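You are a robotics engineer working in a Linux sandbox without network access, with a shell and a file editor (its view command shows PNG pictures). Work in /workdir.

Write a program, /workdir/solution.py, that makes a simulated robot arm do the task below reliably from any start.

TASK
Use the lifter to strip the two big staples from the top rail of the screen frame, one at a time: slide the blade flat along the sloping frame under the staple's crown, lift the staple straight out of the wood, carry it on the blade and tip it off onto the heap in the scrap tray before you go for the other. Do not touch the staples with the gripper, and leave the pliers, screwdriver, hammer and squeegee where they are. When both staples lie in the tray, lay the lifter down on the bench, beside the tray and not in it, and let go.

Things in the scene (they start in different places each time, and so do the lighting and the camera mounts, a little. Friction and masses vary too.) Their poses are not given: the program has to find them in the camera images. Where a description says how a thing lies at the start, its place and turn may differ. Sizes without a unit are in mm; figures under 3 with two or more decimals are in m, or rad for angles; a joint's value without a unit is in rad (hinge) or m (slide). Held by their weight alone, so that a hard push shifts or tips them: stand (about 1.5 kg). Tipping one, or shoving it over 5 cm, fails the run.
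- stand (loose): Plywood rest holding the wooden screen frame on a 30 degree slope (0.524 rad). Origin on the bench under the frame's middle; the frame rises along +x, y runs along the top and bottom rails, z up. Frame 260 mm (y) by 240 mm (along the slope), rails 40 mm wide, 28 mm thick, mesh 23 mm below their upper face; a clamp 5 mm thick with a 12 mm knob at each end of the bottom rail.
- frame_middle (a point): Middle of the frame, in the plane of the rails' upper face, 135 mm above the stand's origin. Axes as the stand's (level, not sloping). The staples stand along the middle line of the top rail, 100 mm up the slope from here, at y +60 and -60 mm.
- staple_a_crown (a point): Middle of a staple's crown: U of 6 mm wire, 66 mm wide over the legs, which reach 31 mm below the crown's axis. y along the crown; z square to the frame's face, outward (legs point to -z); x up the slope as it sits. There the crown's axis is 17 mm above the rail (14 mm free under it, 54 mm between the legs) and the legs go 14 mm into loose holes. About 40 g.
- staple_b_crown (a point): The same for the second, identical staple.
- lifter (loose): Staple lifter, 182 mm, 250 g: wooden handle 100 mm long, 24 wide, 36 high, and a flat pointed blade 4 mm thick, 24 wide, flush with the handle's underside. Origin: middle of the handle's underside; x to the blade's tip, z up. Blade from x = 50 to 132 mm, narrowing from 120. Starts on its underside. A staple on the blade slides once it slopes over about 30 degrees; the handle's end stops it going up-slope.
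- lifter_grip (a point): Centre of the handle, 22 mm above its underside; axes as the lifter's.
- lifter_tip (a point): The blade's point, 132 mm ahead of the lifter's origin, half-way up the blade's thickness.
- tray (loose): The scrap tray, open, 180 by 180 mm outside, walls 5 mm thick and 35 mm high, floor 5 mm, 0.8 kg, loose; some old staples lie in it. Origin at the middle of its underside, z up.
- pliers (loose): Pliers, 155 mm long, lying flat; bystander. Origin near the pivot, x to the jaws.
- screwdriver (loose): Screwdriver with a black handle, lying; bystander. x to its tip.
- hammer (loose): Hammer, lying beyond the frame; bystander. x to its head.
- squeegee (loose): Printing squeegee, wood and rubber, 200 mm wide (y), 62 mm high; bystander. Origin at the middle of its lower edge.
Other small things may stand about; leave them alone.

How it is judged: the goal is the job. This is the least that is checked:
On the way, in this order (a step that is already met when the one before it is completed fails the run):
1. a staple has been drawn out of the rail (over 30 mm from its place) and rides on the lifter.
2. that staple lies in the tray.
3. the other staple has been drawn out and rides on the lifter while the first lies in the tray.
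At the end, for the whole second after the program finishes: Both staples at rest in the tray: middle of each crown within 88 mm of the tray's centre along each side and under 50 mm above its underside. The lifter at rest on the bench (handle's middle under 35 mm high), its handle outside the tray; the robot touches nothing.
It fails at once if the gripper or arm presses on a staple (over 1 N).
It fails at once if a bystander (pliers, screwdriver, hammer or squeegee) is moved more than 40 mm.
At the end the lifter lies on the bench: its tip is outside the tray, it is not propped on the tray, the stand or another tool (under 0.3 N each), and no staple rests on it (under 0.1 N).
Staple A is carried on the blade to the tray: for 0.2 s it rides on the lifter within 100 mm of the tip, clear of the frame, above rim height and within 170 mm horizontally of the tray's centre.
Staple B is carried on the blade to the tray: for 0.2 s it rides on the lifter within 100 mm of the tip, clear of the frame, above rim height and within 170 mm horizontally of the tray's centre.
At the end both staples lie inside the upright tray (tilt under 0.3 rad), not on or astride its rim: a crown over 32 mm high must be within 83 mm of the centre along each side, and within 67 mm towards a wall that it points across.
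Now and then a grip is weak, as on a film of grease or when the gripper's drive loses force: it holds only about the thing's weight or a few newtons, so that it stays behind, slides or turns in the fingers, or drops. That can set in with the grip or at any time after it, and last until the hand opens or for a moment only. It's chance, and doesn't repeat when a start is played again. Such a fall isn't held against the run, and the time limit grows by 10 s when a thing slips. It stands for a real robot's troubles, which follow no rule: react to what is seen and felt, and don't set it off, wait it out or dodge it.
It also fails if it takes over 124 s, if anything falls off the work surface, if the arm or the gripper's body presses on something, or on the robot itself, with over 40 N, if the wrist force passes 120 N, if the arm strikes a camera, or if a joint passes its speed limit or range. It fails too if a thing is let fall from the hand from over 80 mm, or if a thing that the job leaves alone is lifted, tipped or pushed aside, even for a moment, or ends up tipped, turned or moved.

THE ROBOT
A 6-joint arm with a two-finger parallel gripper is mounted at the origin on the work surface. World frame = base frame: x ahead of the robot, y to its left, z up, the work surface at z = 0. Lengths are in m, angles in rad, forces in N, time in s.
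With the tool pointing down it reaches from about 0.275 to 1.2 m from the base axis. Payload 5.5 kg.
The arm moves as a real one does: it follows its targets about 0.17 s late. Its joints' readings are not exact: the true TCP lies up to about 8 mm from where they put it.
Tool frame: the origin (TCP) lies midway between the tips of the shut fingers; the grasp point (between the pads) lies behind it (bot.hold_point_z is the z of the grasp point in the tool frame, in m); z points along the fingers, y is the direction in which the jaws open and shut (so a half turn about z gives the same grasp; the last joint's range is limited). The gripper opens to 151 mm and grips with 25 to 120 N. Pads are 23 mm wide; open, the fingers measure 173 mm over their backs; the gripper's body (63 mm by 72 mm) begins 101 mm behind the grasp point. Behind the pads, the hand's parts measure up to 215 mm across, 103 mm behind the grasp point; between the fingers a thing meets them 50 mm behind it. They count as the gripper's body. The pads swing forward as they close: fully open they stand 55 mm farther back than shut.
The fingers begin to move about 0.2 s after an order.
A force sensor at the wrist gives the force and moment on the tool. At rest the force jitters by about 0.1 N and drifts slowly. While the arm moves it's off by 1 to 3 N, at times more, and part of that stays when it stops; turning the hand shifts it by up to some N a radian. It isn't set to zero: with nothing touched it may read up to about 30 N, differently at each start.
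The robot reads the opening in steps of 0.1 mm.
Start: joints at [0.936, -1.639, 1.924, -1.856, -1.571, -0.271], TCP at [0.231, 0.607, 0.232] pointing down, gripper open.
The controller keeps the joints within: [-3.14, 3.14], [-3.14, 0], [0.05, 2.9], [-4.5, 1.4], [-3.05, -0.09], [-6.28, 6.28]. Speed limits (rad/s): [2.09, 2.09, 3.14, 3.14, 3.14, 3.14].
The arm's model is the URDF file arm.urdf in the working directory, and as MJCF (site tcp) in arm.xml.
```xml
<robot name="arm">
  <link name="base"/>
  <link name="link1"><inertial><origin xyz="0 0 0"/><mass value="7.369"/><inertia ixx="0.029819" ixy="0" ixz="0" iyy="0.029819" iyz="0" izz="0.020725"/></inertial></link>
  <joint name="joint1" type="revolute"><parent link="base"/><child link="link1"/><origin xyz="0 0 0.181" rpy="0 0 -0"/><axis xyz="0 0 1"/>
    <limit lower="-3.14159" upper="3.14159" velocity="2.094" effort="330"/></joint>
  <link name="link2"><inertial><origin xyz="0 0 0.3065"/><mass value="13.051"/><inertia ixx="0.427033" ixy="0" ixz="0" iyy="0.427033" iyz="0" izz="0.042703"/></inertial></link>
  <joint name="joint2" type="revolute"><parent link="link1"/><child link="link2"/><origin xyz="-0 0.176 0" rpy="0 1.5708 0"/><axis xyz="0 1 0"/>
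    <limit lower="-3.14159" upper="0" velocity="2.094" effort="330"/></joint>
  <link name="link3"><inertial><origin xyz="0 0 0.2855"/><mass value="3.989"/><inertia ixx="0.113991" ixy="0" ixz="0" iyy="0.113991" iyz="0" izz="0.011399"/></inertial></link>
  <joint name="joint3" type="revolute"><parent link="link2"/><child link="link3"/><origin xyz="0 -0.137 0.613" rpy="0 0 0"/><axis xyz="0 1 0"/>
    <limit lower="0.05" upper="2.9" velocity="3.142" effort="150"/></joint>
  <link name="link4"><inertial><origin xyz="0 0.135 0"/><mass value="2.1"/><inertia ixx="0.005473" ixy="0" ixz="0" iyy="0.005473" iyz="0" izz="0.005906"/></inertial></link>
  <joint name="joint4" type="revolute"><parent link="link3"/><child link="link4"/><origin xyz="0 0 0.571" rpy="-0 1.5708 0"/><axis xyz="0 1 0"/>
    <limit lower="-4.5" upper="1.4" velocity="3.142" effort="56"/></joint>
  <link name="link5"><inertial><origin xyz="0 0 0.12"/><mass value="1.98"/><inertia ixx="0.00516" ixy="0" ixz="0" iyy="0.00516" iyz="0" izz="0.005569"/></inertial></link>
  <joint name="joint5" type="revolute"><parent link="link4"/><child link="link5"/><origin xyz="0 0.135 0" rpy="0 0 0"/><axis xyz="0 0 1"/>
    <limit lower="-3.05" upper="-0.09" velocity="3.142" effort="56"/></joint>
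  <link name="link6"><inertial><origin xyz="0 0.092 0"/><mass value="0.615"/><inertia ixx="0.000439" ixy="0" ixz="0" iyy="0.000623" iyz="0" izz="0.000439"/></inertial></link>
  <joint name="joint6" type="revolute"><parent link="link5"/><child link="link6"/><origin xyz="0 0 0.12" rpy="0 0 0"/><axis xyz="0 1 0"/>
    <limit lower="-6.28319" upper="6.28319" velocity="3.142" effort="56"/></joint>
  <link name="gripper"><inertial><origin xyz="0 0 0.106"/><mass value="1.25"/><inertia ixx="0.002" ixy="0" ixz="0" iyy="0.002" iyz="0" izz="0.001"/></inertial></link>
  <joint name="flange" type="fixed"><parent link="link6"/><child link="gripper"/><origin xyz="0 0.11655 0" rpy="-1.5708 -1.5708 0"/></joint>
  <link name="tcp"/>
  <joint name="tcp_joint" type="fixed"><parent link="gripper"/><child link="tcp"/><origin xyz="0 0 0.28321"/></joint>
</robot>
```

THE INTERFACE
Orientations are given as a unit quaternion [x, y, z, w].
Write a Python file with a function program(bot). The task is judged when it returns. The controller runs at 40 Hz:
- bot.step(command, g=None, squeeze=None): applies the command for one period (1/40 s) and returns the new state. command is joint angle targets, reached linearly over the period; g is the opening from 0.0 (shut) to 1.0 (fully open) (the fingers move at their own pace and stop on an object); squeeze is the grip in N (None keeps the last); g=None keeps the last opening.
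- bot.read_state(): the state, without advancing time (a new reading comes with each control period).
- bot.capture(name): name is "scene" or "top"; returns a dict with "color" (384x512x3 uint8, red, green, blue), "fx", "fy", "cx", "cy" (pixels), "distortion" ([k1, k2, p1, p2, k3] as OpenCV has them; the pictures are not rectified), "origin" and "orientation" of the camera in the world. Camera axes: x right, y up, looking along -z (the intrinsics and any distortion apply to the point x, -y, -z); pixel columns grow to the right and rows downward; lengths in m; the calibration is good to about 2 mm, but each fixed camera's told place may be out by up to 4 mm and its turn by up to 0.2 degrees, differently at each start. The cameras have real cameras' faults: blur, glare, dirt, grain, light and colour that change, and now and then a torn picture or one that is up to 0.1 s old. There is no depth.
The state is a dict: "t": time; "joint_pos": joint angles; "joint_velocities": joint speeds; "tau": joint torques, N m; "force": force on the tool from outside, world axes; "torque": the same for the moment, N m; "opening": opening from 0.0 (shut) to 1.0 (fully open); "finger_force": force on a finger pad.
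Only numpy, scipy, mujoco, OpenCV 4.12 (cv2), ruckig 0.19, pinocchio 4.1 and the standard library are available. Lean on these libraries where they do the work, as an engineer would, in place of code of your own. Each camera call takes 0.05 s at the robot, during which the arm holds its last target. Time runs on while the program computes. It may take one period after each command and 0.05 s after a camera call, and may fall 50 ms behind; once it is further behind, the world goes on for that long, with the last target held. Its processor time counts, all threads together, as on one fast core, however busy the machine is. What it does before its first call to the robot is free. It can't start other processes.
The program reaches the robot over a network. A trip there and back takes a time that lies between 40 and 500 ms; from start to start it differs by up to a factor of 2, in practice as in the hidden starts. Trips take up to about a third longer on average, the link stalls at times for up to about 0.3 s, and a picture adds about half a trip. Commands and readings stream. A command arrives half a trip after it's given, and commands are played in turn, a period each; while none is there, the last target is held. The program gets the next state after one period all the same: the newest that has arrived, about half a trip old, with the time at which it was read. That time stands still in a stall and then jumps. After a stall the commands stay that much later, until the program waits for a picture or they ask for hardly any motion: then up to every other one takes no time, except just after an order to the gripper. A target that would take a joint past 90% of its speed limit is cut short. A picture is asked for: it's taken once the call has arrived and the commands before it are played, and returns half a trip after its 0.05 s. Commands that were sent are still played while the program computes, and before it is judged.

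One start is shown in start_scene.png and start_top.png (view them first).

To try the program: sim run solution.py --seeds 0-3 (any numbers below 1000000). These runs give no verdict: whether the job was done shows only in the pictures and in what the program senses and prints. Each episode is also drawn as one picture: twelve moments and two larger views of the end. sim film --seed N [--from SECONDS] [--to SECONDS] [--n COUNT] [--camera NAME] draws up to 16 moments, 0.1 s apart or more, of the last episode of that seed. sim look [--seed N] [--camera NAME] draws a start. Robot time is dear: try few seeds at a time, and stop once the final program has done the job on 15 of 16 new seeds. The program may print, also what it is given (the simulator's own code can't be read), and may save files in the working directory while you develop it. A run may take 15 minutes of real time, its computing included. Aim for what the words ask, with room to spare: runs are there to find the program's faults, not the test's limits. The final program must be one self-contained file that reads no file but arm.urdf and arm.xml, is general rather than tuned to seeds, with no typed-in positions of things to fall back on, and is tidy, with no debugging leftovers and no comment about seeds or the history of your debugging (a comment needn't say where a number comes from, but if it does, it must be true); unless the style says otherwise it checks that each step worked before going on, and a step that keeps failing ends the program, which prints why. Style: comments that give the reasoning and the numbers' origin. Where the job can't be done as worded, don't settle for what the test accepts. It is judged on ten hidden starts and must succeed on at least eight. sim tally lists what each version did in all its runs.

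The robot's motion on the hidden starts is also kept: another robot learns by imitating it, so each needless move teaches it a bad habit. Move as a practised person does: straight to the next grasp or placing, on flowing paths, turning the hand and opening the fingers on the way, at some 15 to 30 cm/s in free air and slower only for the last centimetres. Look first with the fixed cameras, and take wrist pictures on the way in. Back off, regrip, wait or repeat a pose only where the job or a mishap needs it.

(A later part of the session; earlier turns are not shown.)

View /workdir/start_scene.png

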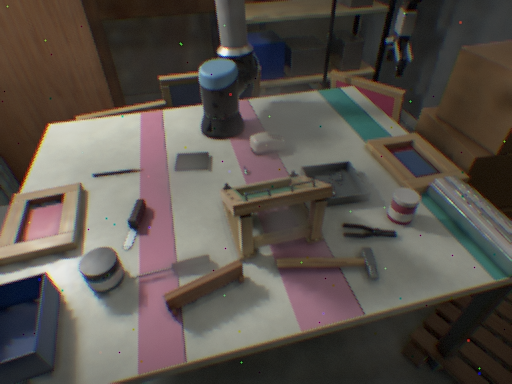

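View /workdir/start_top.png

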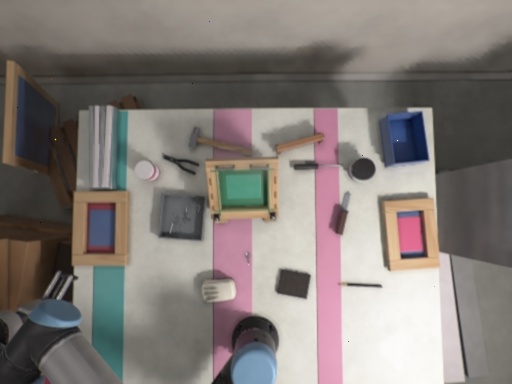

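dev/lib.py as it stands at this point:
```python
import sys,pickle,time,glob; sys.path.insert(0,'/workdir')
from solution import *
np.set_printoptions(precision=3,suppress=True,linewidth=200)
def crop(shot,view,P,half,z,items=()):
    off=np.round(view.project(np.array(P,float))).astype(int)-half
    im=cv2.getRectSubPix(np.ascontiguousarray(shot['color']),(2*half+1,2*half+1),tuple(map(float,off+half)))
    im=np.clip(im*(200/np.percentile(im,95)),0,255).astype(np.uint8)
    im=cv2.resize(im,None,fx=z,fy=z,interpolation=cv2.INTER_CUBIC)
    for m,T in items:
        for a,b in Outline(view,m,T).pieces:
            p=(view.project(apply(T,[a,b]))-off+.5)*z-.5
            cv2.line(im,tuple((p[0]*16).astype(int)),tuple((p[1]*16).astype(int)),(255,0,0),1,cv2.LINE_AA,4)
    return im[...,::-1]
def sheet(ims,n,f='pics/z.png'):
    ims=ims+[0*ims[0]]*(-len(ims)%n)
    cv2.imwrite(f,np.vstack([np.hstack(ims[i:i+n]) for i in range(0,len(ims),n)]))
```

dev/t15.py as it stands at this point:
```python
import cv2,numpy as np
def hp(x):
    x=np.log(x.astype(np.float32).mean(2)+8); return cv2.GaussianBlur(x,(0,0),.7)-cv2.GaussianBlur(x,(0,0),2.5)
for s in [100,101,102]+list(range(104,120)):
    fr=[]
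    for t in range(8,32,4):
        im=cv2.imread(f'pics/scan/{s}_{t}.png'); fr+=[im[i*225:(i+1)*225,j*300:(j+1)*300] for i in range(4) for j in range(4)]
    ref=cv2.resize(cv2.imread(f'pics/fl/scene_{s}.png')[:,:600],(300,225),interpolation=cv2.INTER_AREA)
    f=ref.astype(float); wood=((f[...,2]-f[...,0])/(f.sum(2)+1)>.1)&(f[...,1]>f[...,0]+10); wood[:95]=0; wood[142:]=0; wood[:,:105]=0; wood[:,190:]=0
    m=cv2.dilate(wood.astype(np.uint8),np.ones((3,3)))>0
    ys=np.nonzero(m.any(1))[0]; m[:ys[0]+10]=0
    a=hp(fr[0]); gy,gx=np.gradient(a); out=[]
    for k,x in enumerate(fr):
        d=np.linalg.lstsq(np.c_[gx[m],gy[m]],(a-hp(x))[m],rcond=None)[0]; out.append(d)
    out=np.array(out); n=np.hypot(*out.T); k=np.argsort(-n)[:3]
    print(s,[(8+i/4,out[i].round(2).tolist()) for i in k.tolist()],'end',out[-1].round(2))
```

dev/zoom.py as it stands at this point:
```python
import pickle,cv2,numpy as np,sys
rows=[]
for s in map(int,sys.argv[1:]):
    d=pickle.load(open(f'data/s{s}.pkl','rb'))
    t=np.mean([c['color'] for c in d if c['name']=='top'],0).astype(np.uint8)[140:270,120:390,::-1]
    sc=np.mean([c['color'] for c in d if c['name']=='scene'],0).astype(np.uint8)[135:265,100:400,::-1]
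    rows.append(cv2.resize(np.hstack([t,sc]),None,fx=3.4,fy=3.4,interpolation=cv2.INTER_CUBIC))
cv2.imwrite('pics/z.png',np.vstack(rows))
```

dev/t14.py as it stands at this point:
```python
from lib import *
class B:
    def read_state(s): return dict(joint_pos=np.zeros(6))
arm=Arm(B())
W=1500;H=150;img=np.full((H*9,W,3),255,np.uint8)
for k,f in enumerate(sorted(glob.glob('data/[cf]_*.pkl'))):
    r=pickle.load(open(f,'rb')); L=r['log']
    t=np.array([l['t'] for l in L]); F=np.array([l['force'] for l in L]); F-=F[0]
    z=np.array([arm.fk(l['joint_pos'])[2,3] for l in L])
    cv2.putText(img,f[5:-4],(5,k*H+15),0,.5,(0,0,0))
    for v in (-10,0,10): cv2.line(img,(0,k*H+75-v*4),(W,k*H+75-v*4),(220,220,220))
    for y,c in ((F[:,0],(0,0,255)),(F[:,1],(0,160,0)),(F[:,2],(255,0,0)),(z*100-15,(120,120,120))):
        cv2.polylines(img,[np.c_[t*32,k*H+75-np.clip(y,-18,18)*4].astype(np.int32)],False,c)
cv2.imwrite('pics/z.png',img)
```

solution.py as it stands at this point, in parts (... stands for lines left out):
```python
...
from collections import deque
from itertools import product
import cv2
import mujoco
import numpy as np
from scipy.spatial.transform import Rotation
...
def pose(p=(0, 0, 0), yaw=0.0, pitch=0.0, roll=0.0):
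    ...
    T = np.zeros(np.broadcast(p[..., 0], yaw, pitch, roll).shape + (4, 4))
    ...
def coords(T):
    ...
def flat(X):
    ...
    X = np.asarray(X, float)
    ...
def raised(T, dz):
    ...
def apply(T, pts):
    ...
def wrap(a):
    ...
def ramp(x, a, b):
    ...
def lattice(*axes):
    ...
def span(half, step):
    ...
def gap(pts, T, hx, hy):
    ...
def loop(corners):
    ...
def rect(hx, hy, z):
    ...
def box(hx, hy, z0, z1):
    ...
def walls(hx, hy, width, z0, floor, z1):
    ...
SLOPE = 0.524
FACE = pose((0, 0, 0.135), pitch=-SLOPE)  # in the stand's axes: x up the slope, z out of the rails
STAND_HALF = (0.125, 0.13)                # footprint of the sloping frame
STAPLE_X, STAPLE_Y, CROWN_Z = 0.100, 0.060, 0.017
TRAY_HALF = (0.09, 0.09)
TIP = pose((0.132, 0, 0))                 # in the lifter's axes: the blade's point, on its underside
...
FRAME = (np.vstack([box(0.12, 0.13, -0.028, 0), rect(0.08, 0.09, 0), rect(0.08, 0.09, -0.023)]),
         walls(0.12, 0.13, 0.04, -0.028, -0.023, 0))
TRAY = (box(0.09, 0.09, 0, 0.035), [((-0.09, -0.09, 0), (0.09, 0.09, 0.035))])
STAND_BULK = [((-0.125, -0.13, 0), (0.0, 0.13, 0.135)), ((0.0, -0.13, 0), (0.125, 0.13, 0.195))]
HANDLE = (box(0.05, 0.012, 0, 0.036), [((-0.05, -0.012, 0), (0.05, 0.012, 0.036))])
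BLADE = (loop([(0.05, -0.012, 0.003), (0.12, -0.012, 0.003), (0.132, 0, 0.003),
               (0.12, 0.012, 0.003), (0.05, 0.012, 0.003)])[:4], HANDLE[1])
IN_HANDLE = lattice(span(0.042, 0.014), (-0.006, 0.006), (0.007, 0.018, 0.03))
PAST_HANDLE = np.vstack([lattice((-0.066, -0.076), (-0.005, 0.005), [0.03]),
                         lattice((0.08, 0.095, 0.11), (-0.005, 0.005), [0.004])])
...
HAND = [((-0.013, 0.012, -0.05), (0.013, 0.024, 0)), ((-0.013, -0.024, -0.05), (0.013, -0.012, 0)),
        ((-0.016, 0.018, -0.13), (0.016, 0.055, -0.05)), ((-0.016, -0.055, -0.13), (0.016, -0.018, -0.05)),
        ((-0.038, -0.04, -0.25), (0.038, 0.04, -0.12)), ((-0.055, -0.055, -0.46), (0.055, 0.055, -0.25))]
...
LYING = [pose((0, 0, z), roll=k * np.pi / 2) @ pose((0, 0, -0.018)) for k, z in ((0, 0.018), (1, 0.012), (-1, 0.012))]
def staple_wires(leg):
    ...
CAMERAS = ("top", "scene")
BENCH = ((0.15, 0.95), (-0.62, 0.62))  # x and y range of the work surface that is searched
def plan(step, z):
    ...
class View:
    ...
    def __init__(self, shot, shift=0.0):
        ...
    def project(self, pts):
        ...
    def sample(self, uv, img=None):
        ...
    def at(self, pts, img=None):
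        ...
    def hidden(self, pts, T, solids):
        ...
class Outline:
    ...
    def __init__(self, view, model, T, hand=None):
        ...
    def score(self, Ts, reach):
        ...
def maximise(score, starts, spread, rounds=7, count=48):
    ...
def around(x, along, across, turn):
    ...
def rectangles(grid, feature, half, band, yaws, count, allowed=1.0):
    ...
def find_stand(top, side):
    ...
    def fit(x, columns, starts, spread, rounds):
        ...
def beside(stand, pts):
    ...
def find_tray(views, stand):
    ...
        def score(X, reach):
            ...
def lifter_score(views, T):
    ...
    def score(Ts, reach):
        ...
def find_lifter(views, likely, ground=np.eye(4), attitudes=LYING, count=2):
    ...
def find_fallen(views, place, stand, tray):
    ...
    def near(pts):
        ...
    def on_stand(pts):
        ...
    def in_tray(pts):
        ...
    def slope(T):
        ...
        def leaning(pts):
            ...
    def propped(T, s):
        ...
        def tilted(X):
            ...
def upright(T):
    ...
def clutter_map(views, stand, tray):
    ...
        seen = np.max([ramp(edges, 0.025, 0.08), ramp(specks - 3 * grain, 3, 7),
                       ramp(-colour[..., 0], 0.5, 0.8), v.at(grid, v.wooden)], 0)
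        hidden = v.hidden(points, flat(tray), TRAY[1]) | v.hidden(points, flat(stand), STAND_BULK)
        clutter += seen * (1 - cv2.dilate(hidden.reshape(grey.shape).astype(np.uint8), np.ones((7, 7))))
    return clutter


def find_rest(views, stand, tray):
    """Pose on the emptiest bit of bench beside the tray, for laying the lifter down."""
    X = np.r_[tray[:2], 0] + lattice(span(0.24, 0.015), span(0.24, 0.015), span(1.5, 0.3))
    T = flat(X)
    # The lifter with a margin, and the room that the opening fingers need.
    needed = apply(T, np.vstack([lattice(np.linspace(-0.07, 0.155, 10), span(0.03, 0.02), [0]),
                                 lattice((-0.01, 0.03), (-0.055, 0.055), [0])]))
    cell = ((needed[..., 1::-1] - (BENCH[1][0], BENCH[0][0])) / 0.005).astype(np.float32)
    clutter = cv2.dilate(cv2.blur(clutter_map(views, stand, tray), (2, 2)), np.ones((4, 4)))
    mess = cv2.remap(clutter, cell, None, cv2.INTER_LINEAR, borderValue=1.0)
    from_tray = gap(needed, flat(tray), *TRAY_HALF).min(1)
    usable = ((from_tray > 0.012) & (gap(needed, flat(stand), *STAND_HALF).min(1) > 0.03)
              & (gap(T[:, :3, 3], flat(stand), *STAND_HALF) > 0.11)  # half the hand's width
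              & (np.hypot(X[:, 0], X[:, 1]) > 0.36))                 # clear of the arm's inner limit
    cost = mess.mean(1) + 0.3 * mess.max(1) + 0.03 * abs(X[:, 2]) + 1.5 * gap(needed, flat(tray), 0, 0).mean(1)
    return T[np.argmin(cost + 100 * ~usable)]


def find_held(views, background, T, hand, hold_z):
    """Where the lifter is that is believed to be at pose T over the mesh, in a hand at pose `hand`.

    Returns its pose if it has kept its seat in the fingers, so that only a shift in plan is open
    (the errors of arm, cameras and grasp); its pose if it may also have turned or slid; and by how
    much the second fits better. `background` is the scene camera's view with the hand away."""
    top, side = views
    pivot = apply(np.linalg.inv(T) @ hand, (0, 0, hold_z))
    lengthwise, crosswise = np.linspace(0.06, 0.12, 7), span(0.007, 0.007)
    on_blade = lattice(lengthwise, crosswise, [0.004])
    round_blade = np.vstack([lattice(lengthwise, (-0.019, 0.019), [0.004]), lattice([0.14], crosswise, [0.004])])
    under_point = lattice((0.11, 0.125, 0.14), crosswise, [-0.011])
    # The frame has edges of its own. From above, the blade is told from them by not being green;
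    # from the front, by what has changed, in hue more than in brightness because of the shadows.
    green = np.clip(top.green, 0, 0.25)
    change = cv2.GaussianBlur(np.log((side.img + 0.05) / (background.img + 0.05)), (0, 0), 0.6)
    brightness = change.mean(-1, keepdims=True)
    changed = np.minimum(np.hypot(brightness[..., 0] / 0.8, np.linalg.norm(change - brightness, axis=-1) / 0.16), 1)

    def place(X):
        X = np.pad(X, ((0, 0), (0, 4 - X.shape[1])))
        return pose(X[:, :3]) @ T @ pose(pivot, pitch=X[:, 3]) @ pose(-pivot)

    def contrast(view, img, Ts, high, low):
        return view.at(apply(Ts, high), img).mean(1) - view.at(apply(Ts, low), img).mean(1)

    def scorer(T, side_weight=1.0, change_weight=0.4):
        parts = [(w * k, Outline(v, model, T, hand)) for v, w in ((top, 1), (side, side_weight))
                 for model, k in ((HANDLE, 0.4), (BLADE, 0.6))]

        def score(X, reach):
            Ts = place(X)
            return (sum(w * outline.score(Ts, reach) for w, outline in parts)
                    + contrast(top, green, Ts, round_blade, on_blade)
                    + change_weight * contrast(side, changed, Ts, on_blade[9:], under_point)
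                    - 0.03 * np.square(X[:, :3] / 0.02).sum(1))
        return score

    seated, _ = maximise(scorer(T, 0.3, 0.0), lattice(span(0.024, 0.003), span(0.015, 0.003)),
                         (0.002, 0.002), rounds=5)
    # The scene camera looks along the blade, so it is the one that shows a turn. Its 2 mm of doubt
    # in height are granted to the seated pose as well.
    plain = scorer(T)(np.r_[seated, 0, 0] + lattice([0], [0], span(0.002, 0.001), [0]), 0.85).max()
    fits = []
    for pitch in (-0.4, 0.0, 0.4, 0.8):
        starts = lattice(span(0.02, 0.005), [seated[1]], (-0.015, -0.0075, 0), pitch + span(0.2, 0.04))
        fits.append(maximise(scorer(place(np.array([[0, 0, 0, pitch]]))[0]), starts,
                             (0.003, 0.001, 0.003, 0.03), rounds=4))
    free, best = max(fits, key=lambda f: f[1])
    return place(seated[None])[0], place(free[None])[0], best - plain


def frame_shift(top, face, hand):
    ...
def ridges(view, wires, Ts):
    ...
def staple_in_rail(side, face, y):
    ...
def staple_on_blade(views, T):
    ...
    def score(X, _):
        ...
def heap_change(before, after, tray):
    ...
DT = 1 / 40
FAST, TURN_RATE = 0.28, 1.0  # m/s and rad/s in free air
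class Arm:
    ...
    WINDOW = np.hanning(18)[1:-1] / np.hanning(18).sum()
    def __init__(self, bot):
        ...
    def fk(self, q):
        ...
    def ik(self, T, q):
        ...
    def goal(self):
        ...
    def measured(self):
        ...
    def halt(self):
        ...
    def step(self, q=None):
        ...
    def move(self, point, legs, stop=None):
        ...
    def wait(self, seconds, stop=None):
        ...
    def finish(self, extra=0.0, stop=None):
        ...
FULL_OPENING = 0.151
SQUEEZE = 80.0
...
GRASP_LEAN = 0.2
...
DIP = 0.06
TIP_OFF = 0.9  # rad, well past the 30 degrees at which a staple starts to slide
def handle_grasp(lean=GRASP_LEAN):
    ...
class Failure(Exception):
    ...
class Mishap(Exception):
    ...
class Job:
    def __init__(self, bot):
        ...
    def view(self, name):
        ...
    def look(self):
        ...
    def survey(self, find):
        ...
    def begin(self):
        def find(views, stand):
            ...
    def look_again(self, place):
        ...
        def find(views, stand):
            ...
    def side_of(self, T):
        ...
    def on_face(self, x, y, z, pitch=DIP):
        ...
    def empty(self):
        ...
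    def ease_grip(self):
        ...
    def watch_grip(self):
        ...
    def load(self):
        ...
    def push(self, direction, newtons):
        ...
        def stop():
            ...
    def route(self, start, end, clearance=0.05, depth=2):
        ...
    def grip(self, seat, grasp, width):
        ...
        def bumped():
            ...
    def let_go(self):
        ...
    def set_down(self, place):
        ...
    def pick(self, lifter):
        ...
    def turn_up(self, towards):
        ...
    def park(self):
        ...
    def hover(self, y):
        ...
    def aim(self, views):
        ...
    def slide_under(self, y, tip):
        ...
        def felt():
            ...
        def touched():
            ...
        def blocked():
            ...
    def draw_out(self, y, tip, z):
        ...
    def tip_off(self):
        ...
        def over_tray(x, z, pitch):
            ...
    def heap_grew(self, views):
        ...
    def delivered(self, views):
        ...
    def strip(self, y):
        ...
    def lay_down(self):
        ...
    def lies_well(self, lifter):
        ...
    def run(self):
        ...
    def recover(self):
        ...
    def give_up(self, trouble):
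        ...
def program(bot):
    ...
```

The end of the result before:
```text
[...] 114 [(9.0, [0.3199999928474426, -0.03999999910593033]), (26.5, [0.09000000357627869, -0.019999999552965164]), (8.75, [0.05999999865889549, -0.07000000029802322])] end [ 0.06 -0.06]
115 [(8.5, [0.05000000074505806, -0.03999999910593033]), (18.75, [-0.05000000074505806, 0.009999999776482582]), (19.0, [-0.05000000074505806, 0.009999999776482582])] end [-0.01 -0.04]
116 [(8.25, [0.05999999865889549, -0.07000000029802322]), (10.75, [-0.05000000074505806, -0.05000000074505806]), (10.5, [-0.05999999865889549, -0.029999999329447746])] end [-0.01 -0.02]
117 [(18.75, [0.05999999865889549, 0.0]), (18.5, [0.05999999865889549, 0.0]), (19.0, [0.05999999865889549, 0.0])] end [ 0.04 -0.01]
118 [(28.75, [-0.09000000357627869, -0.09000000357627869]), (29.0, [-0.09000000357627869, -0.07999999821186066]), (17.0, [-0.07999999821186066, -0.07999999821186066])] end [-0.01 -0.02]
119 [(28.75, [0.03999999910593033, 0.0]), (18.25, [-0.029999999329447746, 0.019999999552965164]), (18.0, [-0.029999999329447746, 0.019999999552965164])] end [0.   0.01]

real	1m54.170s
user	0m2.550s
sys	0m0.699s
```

```bash
cd /workdir && python - <<'E'
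import cv2,numpy as np
ims=[]
for s in (100,104,105,106,108,109,110,111,112,115,118,101):
    im=cv2.imread(f'pics/fl/scene_{s}.png')
    o=np.vstack([cv2.resize(im[160:225,k+90:k+350],None,fx=2.4,fy=2.4,interpolation=cv2.INTER_CUBIC) for k in (0,600)])
    cv2.putText(o,str(s),(5,20),0,.7,(0,255,255),2); ims.append(o)
cv2.imwrite('pics/z.png',np.vstack([np.hstack(ims[i:i+3]) for i in range(0,12,3)]))
def hp(x):
    x=np.log(x.astype(np.float32).mean(2)+8); return cv2.GaussianBlur(x,(0,0),.5)-cv2.GaussianBlur(x,(0,0),2)
ims=[]
for s in [100,101,102]+list(range(104,120)):
    fr=[]
    for t in range(8,32,4):
        im=cv2.imread(f'pics/scan/{s}_{t}.png'); fr+=[im[i*225:(i+1)*225,j*300:(j+1)*300] for i in range(4) for j in range(4)]
    H=np.array([hp(f) for f in fr]); d=H.max(0)-H.min(0)
    o=np.dstack([fr[0].mean(2)*.5]*3); o[...,2]+=500*np.maximum(d-.06,0)
    o=cv2.resize(np.clip(o,0,255).astype(np.uint8)[70:210,30:260],None,fx=1.7,fy=1.7); cv2.putText(o,str(s),(5,20),0,.7,(0,255,255),2); ims.append(o)
ims.append(0*o)
cv2.imwrite('pics/d_top.png',np.vstack([np.hstack(ims[i:i+5]) for i in range(0,20,5)]))
E
```

View /workdir/pics/z.png

View /workdir/pics/d_top.png

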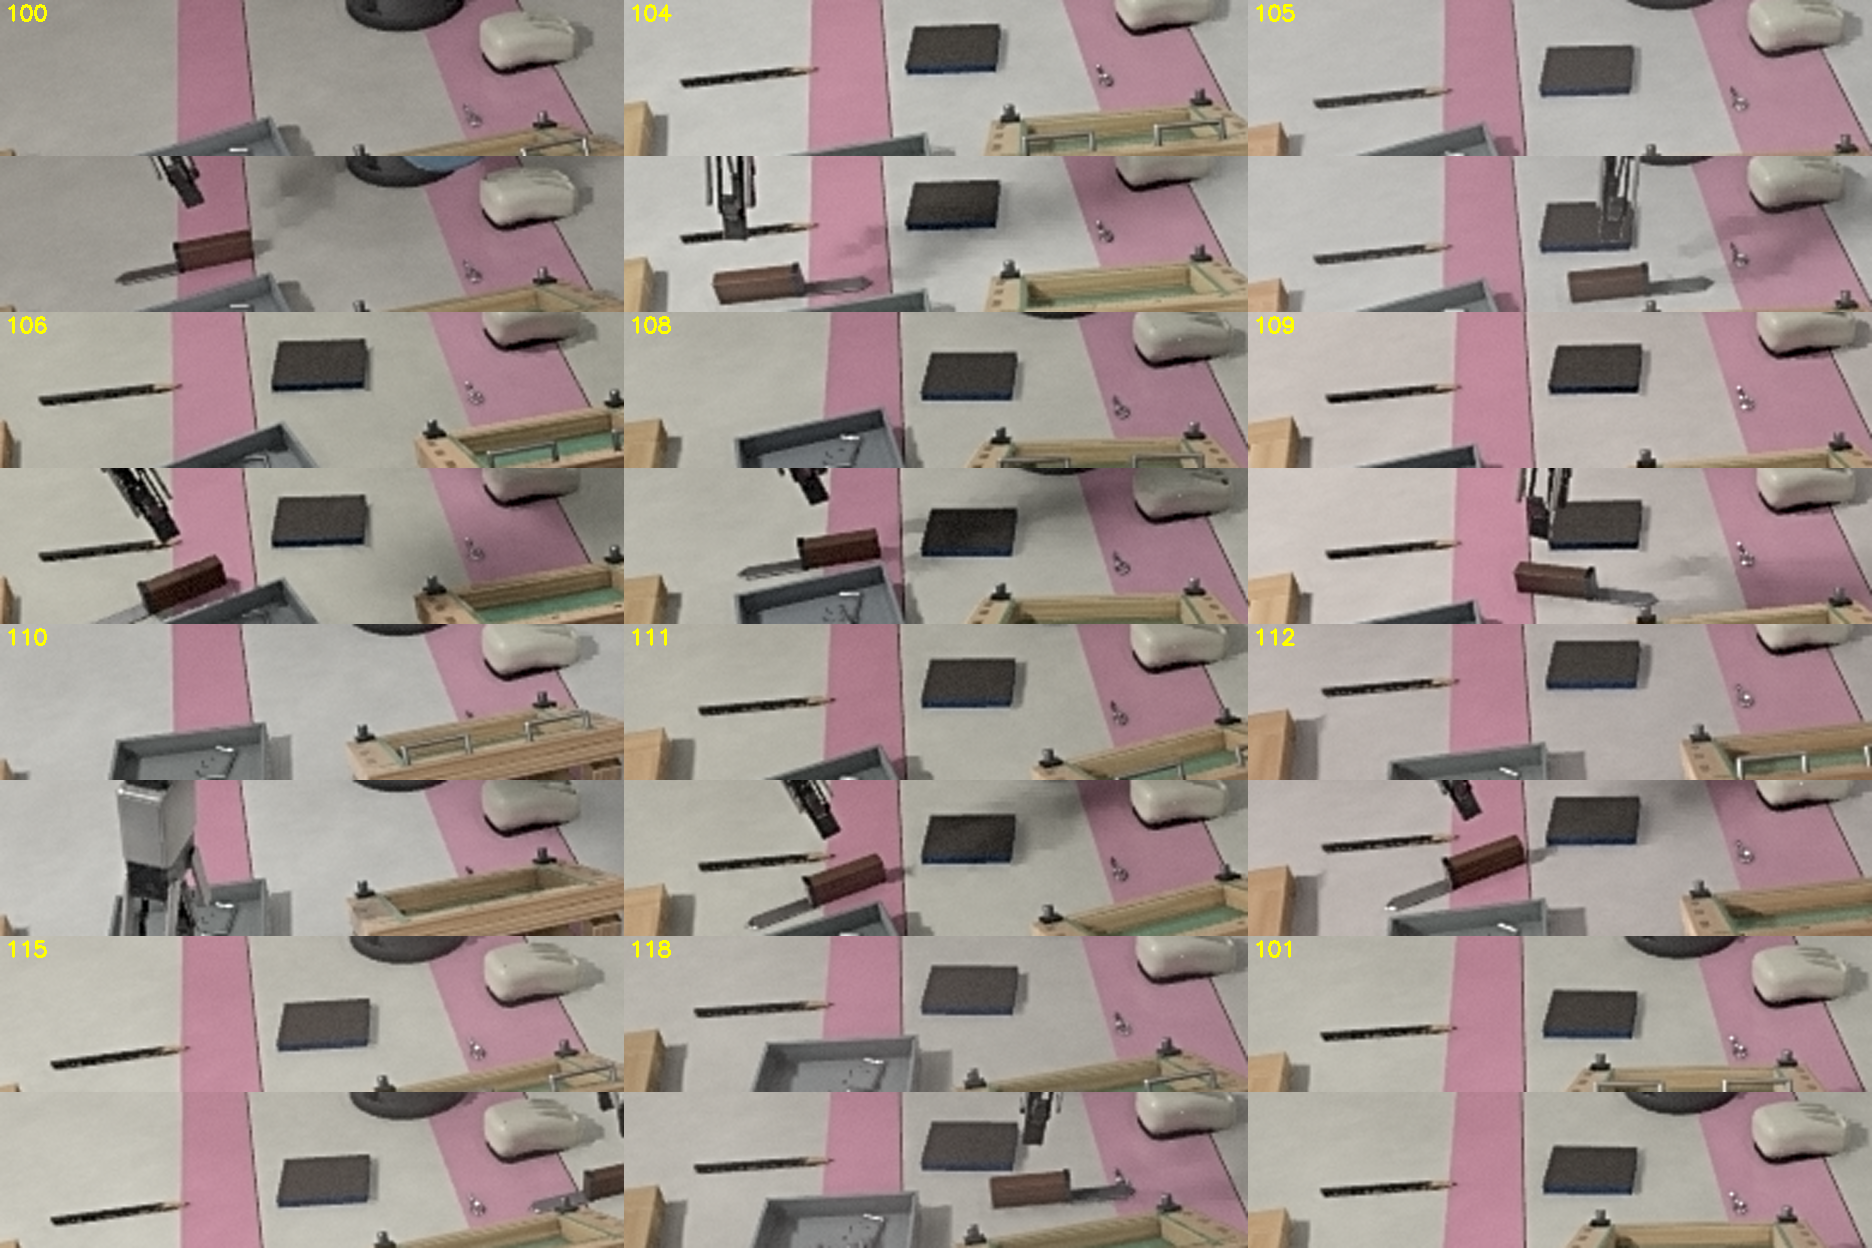

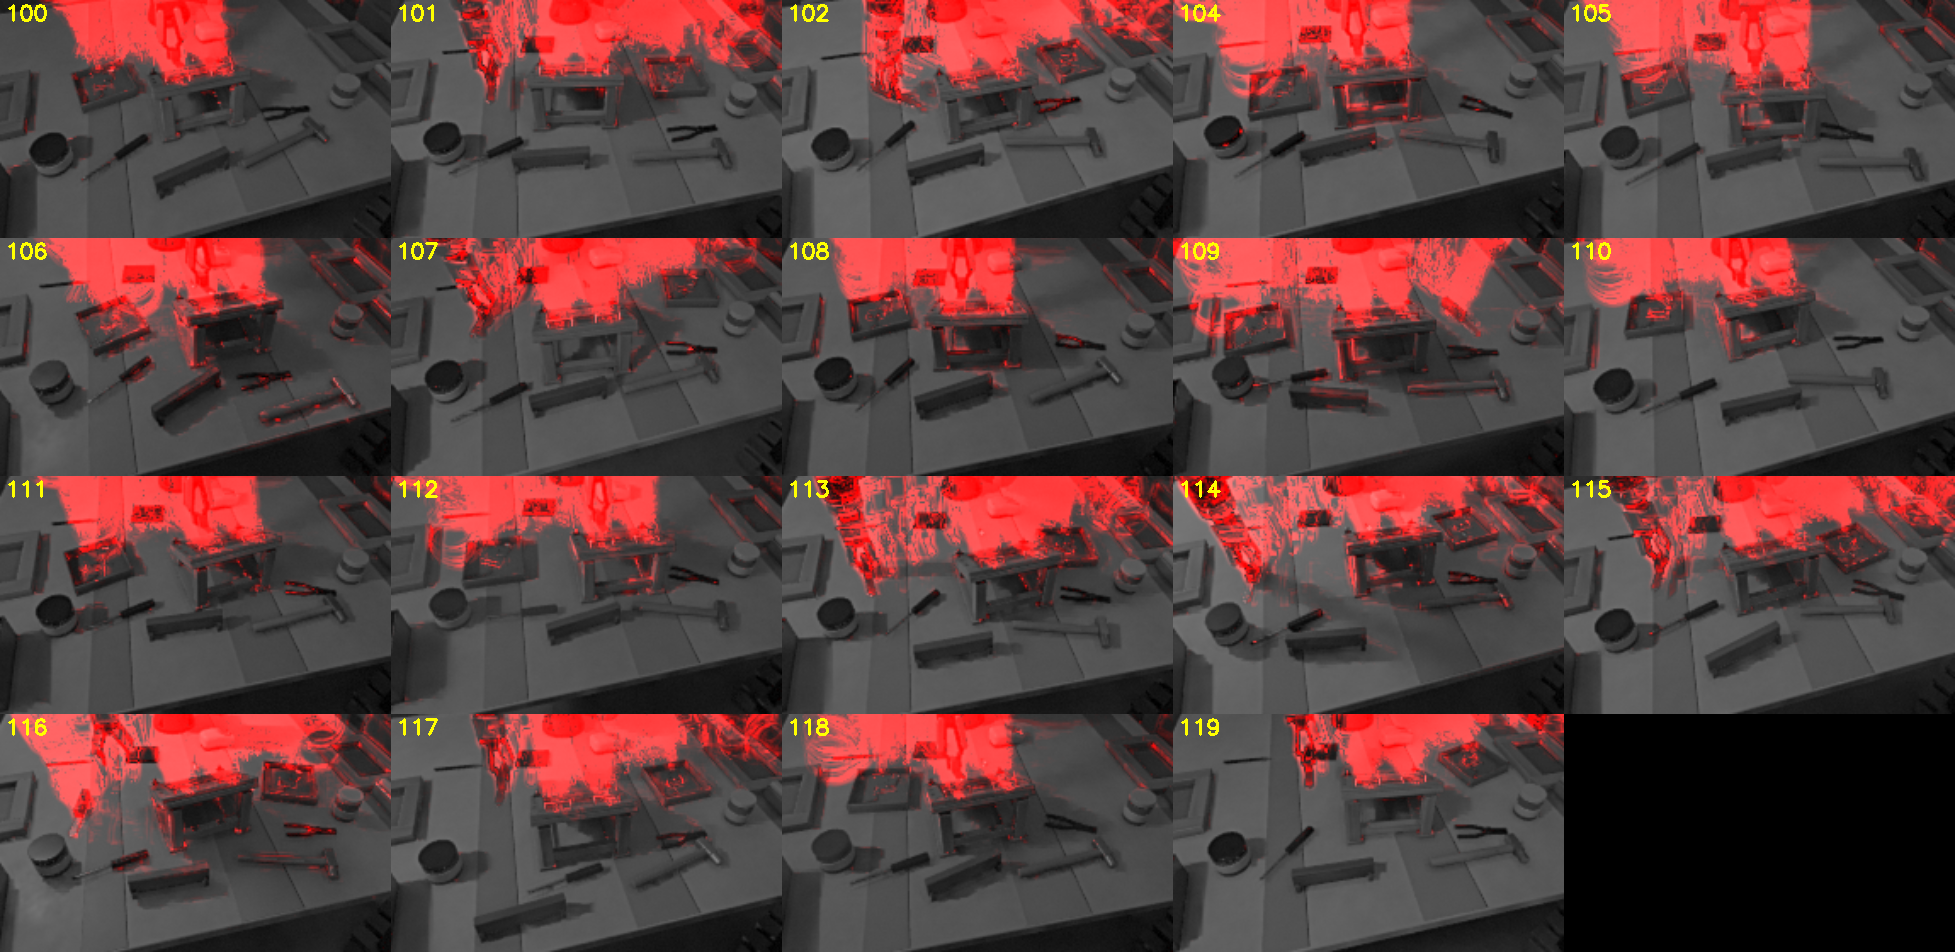

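```bash
cd /workdir && python - <<'E'
import cv2,numpy as np
z=lambda im,k:cv2.resize(im,None,fx=k,fy=k,interpolation=cv2.INTER_CUBIC)
a=cv2.imread('pics/fl/scene_118.png'); b=cv2.imread('pics/fl/top_118.png')
cv2.imwrite('pics/z.png',np.vstack([np.hstack([z(a[165:225,k+235:k+325],8) for k in (0,600)]),np.hstack([z(b[270:330,k+265:k+355],8) for k in (0,600)])]))
E
cat dev/cap.py; sim look --help
```

View /workdir/pics/z.png

```text
import numpy as np, pickle, time, os
def program(bot):
    out=[]
    for i in range(3):
        for n in ('top','scene'):
            c=bot.capture(n); c=dict(c); c['name']=n; out.append(c)
    k=int(abs(out[0]['origin'][0])*1e6)
    pickle.dump(out,open(f'/workdir/data/c_{k}.pkl','wb'))
    print('saved',k)
usage: sim look [-h] [--seed SEED] [--camera CAMERA]

options:
  -h, --help       show this help message and exit
  --seed SEED
  --camera CAMERA
```

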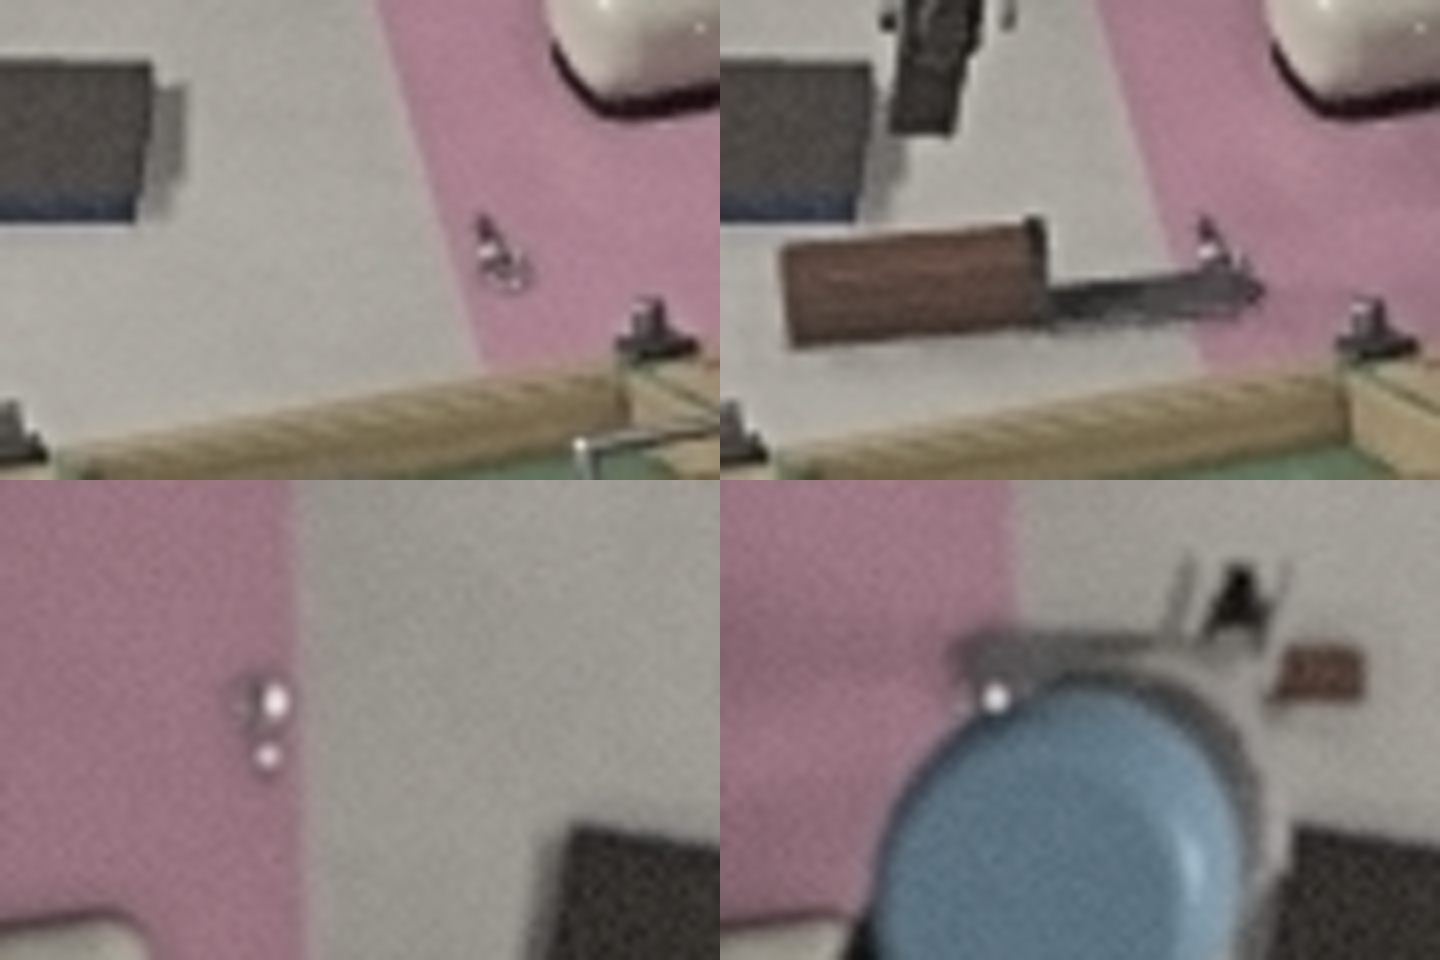

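```bash
cd /workdir && sed -i "s#data/c_{k}#data/k_{k}#" dev/cap.py && sim run dev/cap.py --seeds 118 | grep saved; cat > dev/t16.py <<'E'
from lib import *
import solution
ims=[]
files=sorted(glob.glob('data/k_*.pkl'))+sorted(glob.glob('data/s*.pkl'))+sorted(glob.glob('data/[cf]_*.pkl'))
for f in files:
    r=pickle.load(open(f,'rb'))
    if isinstance(r,dict) and 'shots' in r: shots=[s['shot'] for s in r['shots'][:2]]
    elif isinstance(r,dict): shots=[r['top'],r['scene']]
    else: shots=r[:2]
    st,_,sh=find_stand(*map(View,shots)); views=[View(*p) for p in zip(shots,sh)]
    tray,_=find_tray(views,st); t0=time.process_time(); T=find_rest(views,st,tray); dt=time.process_time()-t0
    g=plan(.005,0); c=clutter_map(views,st,tray)
    im=np.clip(views[0].at(g)*150,0,255); im[...,0]+=c*80; im=np.clip(im,0,255).astype(np.uint8)[...,::-1]
    im=cv2.resize(im,None,fx=2,fy=2)
    px=lambda P:np.round(((P[:,1::-1]-(BENCH[1][0],BENCH[0][0]))/.005+.5)*2).astype(np.int32)
    cv2.polylines(im,[px(apply(T,[(-.05,-.012,0),(.12,-.012,0),(.132,0,0),(.12,.012,0),(-.05,.012,0)]))],True,(255,0,0),1)
    cv2.polylines(im,[px(apply(T,[(.01,-.05,0),(.01,.05,0)]))],True,(255,0,0),1)
    im=im[::-1,::-1][60:300,30:470].copy(); cv2.putText(im,f[5:-4],(5,20),0,.6,(0,255,255),2); ims.append(im)
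print(dt,len(ims)); sheet(ims,4)
E
python dev/t16.py
```

View /workdir/pics/z.png

```text
    saved 504250
0.12101639599999992 22
```

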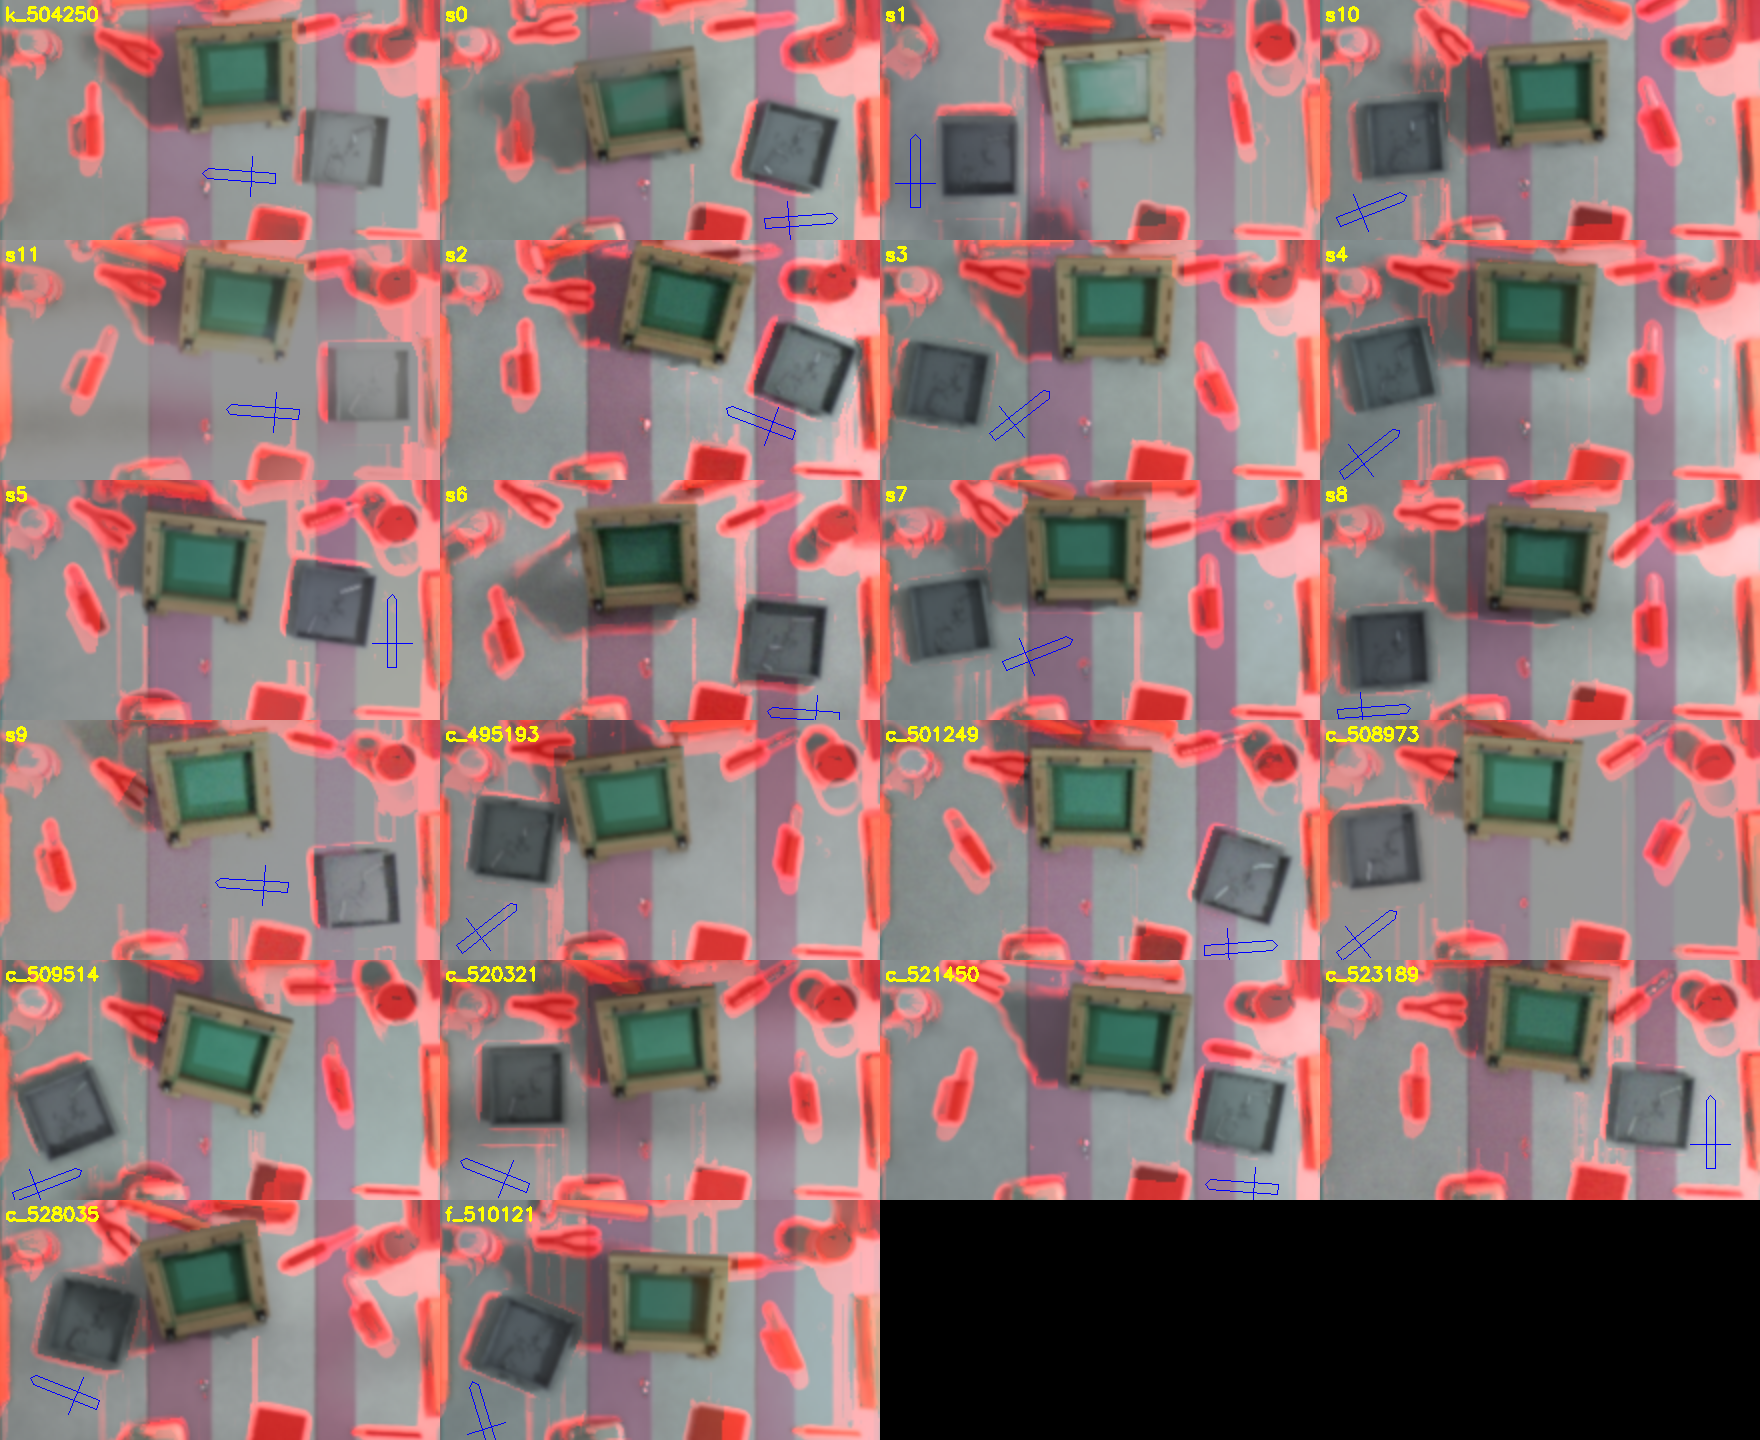

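```bash
cd /workdir && cp solution.py dev/v13.py && python - <<'E'
s=open('solution.py').read()
a=s.index("def find_rest"); b=s.index("def find_held")
s=s[:a]+'''def find_rest(views, stand, tray):
    """Pose on the emptiest bit of bench beside the tray, for laying the lifter down."""
    X = np.r_[tray[:2], 0] + lattice(span(0.24, 0.015), span(0.24, 0.015), span(1.5, 0.3))
    T = flat(X)
    # The lifter itself; then a margin round it, and the room that the opening fingers need.
    footprint = lattice(np.linspace(-0.055, 0.14, 11), (-0.01, 0.01), [0])
    margin = np.vstack([lattice(np.linspace(-0.07, 0.155, 10), (-0.04, 0.04), [0]),
                        lattice((-0.07, 0.155), span(0.02, 0.02), [0]), lattice((-0.01, 0.03), (-0.055, 0.055), [0])])
    needed = apply(T, np.vstack([footprint, margin]))
    cell = ((needed[..., 1::-1] - (BENCH[1][0], BENCH[0][0])) / 0.005).astype(np.float32)
    clutter = cv2.dilate(cv2.blur(clutter_map(views, stand, tray), (3, 3)), np.ones((5, 5)))
    mess = cv2.remap(clutter, cell, None, cv2.INTER_LINEAR, borderValue=1.0)
    from_tray = gap(needed, flat(tray), *TRAY_HALF).min(1)
    usable = ((from_tray > 0.012) & (gap(needed, flat(stand), *STAND_HALF).min(1) > 0.03)
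              & (gap(T[:, :3, 3], flat(stand), *STAND_HALF) > 0.11)  # half the hand's width
              & (np.hypot(X[:, 0], X[:, 1]) > 0.36))                 # clear of the arm's inner limit
    # Even a faint speck under the lifter may be a screw, so it weighs more than clutter in the margin.
    cost = (mess.mean(1) + 0.2 * mess.max(1) + mess[:, :len(footprint)].max(1)
            + 0.03 * abs(X[:, 2]) + 1.5 * gap(needed, flat(tray), 0, 0).mean(1))
    return T[np.argmin(cost + 100 * ~usable)]


'''+s[b:]
open('solution.py','w').write(s)
E
sed -i 's/im=im\[::-1,::-1\]\[60:300,30:470\]/im=im[::-1,::-1][70:320,30:470]/' dev/t16.py; python dev/t16.py
```

View /workdir/pics/z.png

```text
0.10985592499999974 22
```

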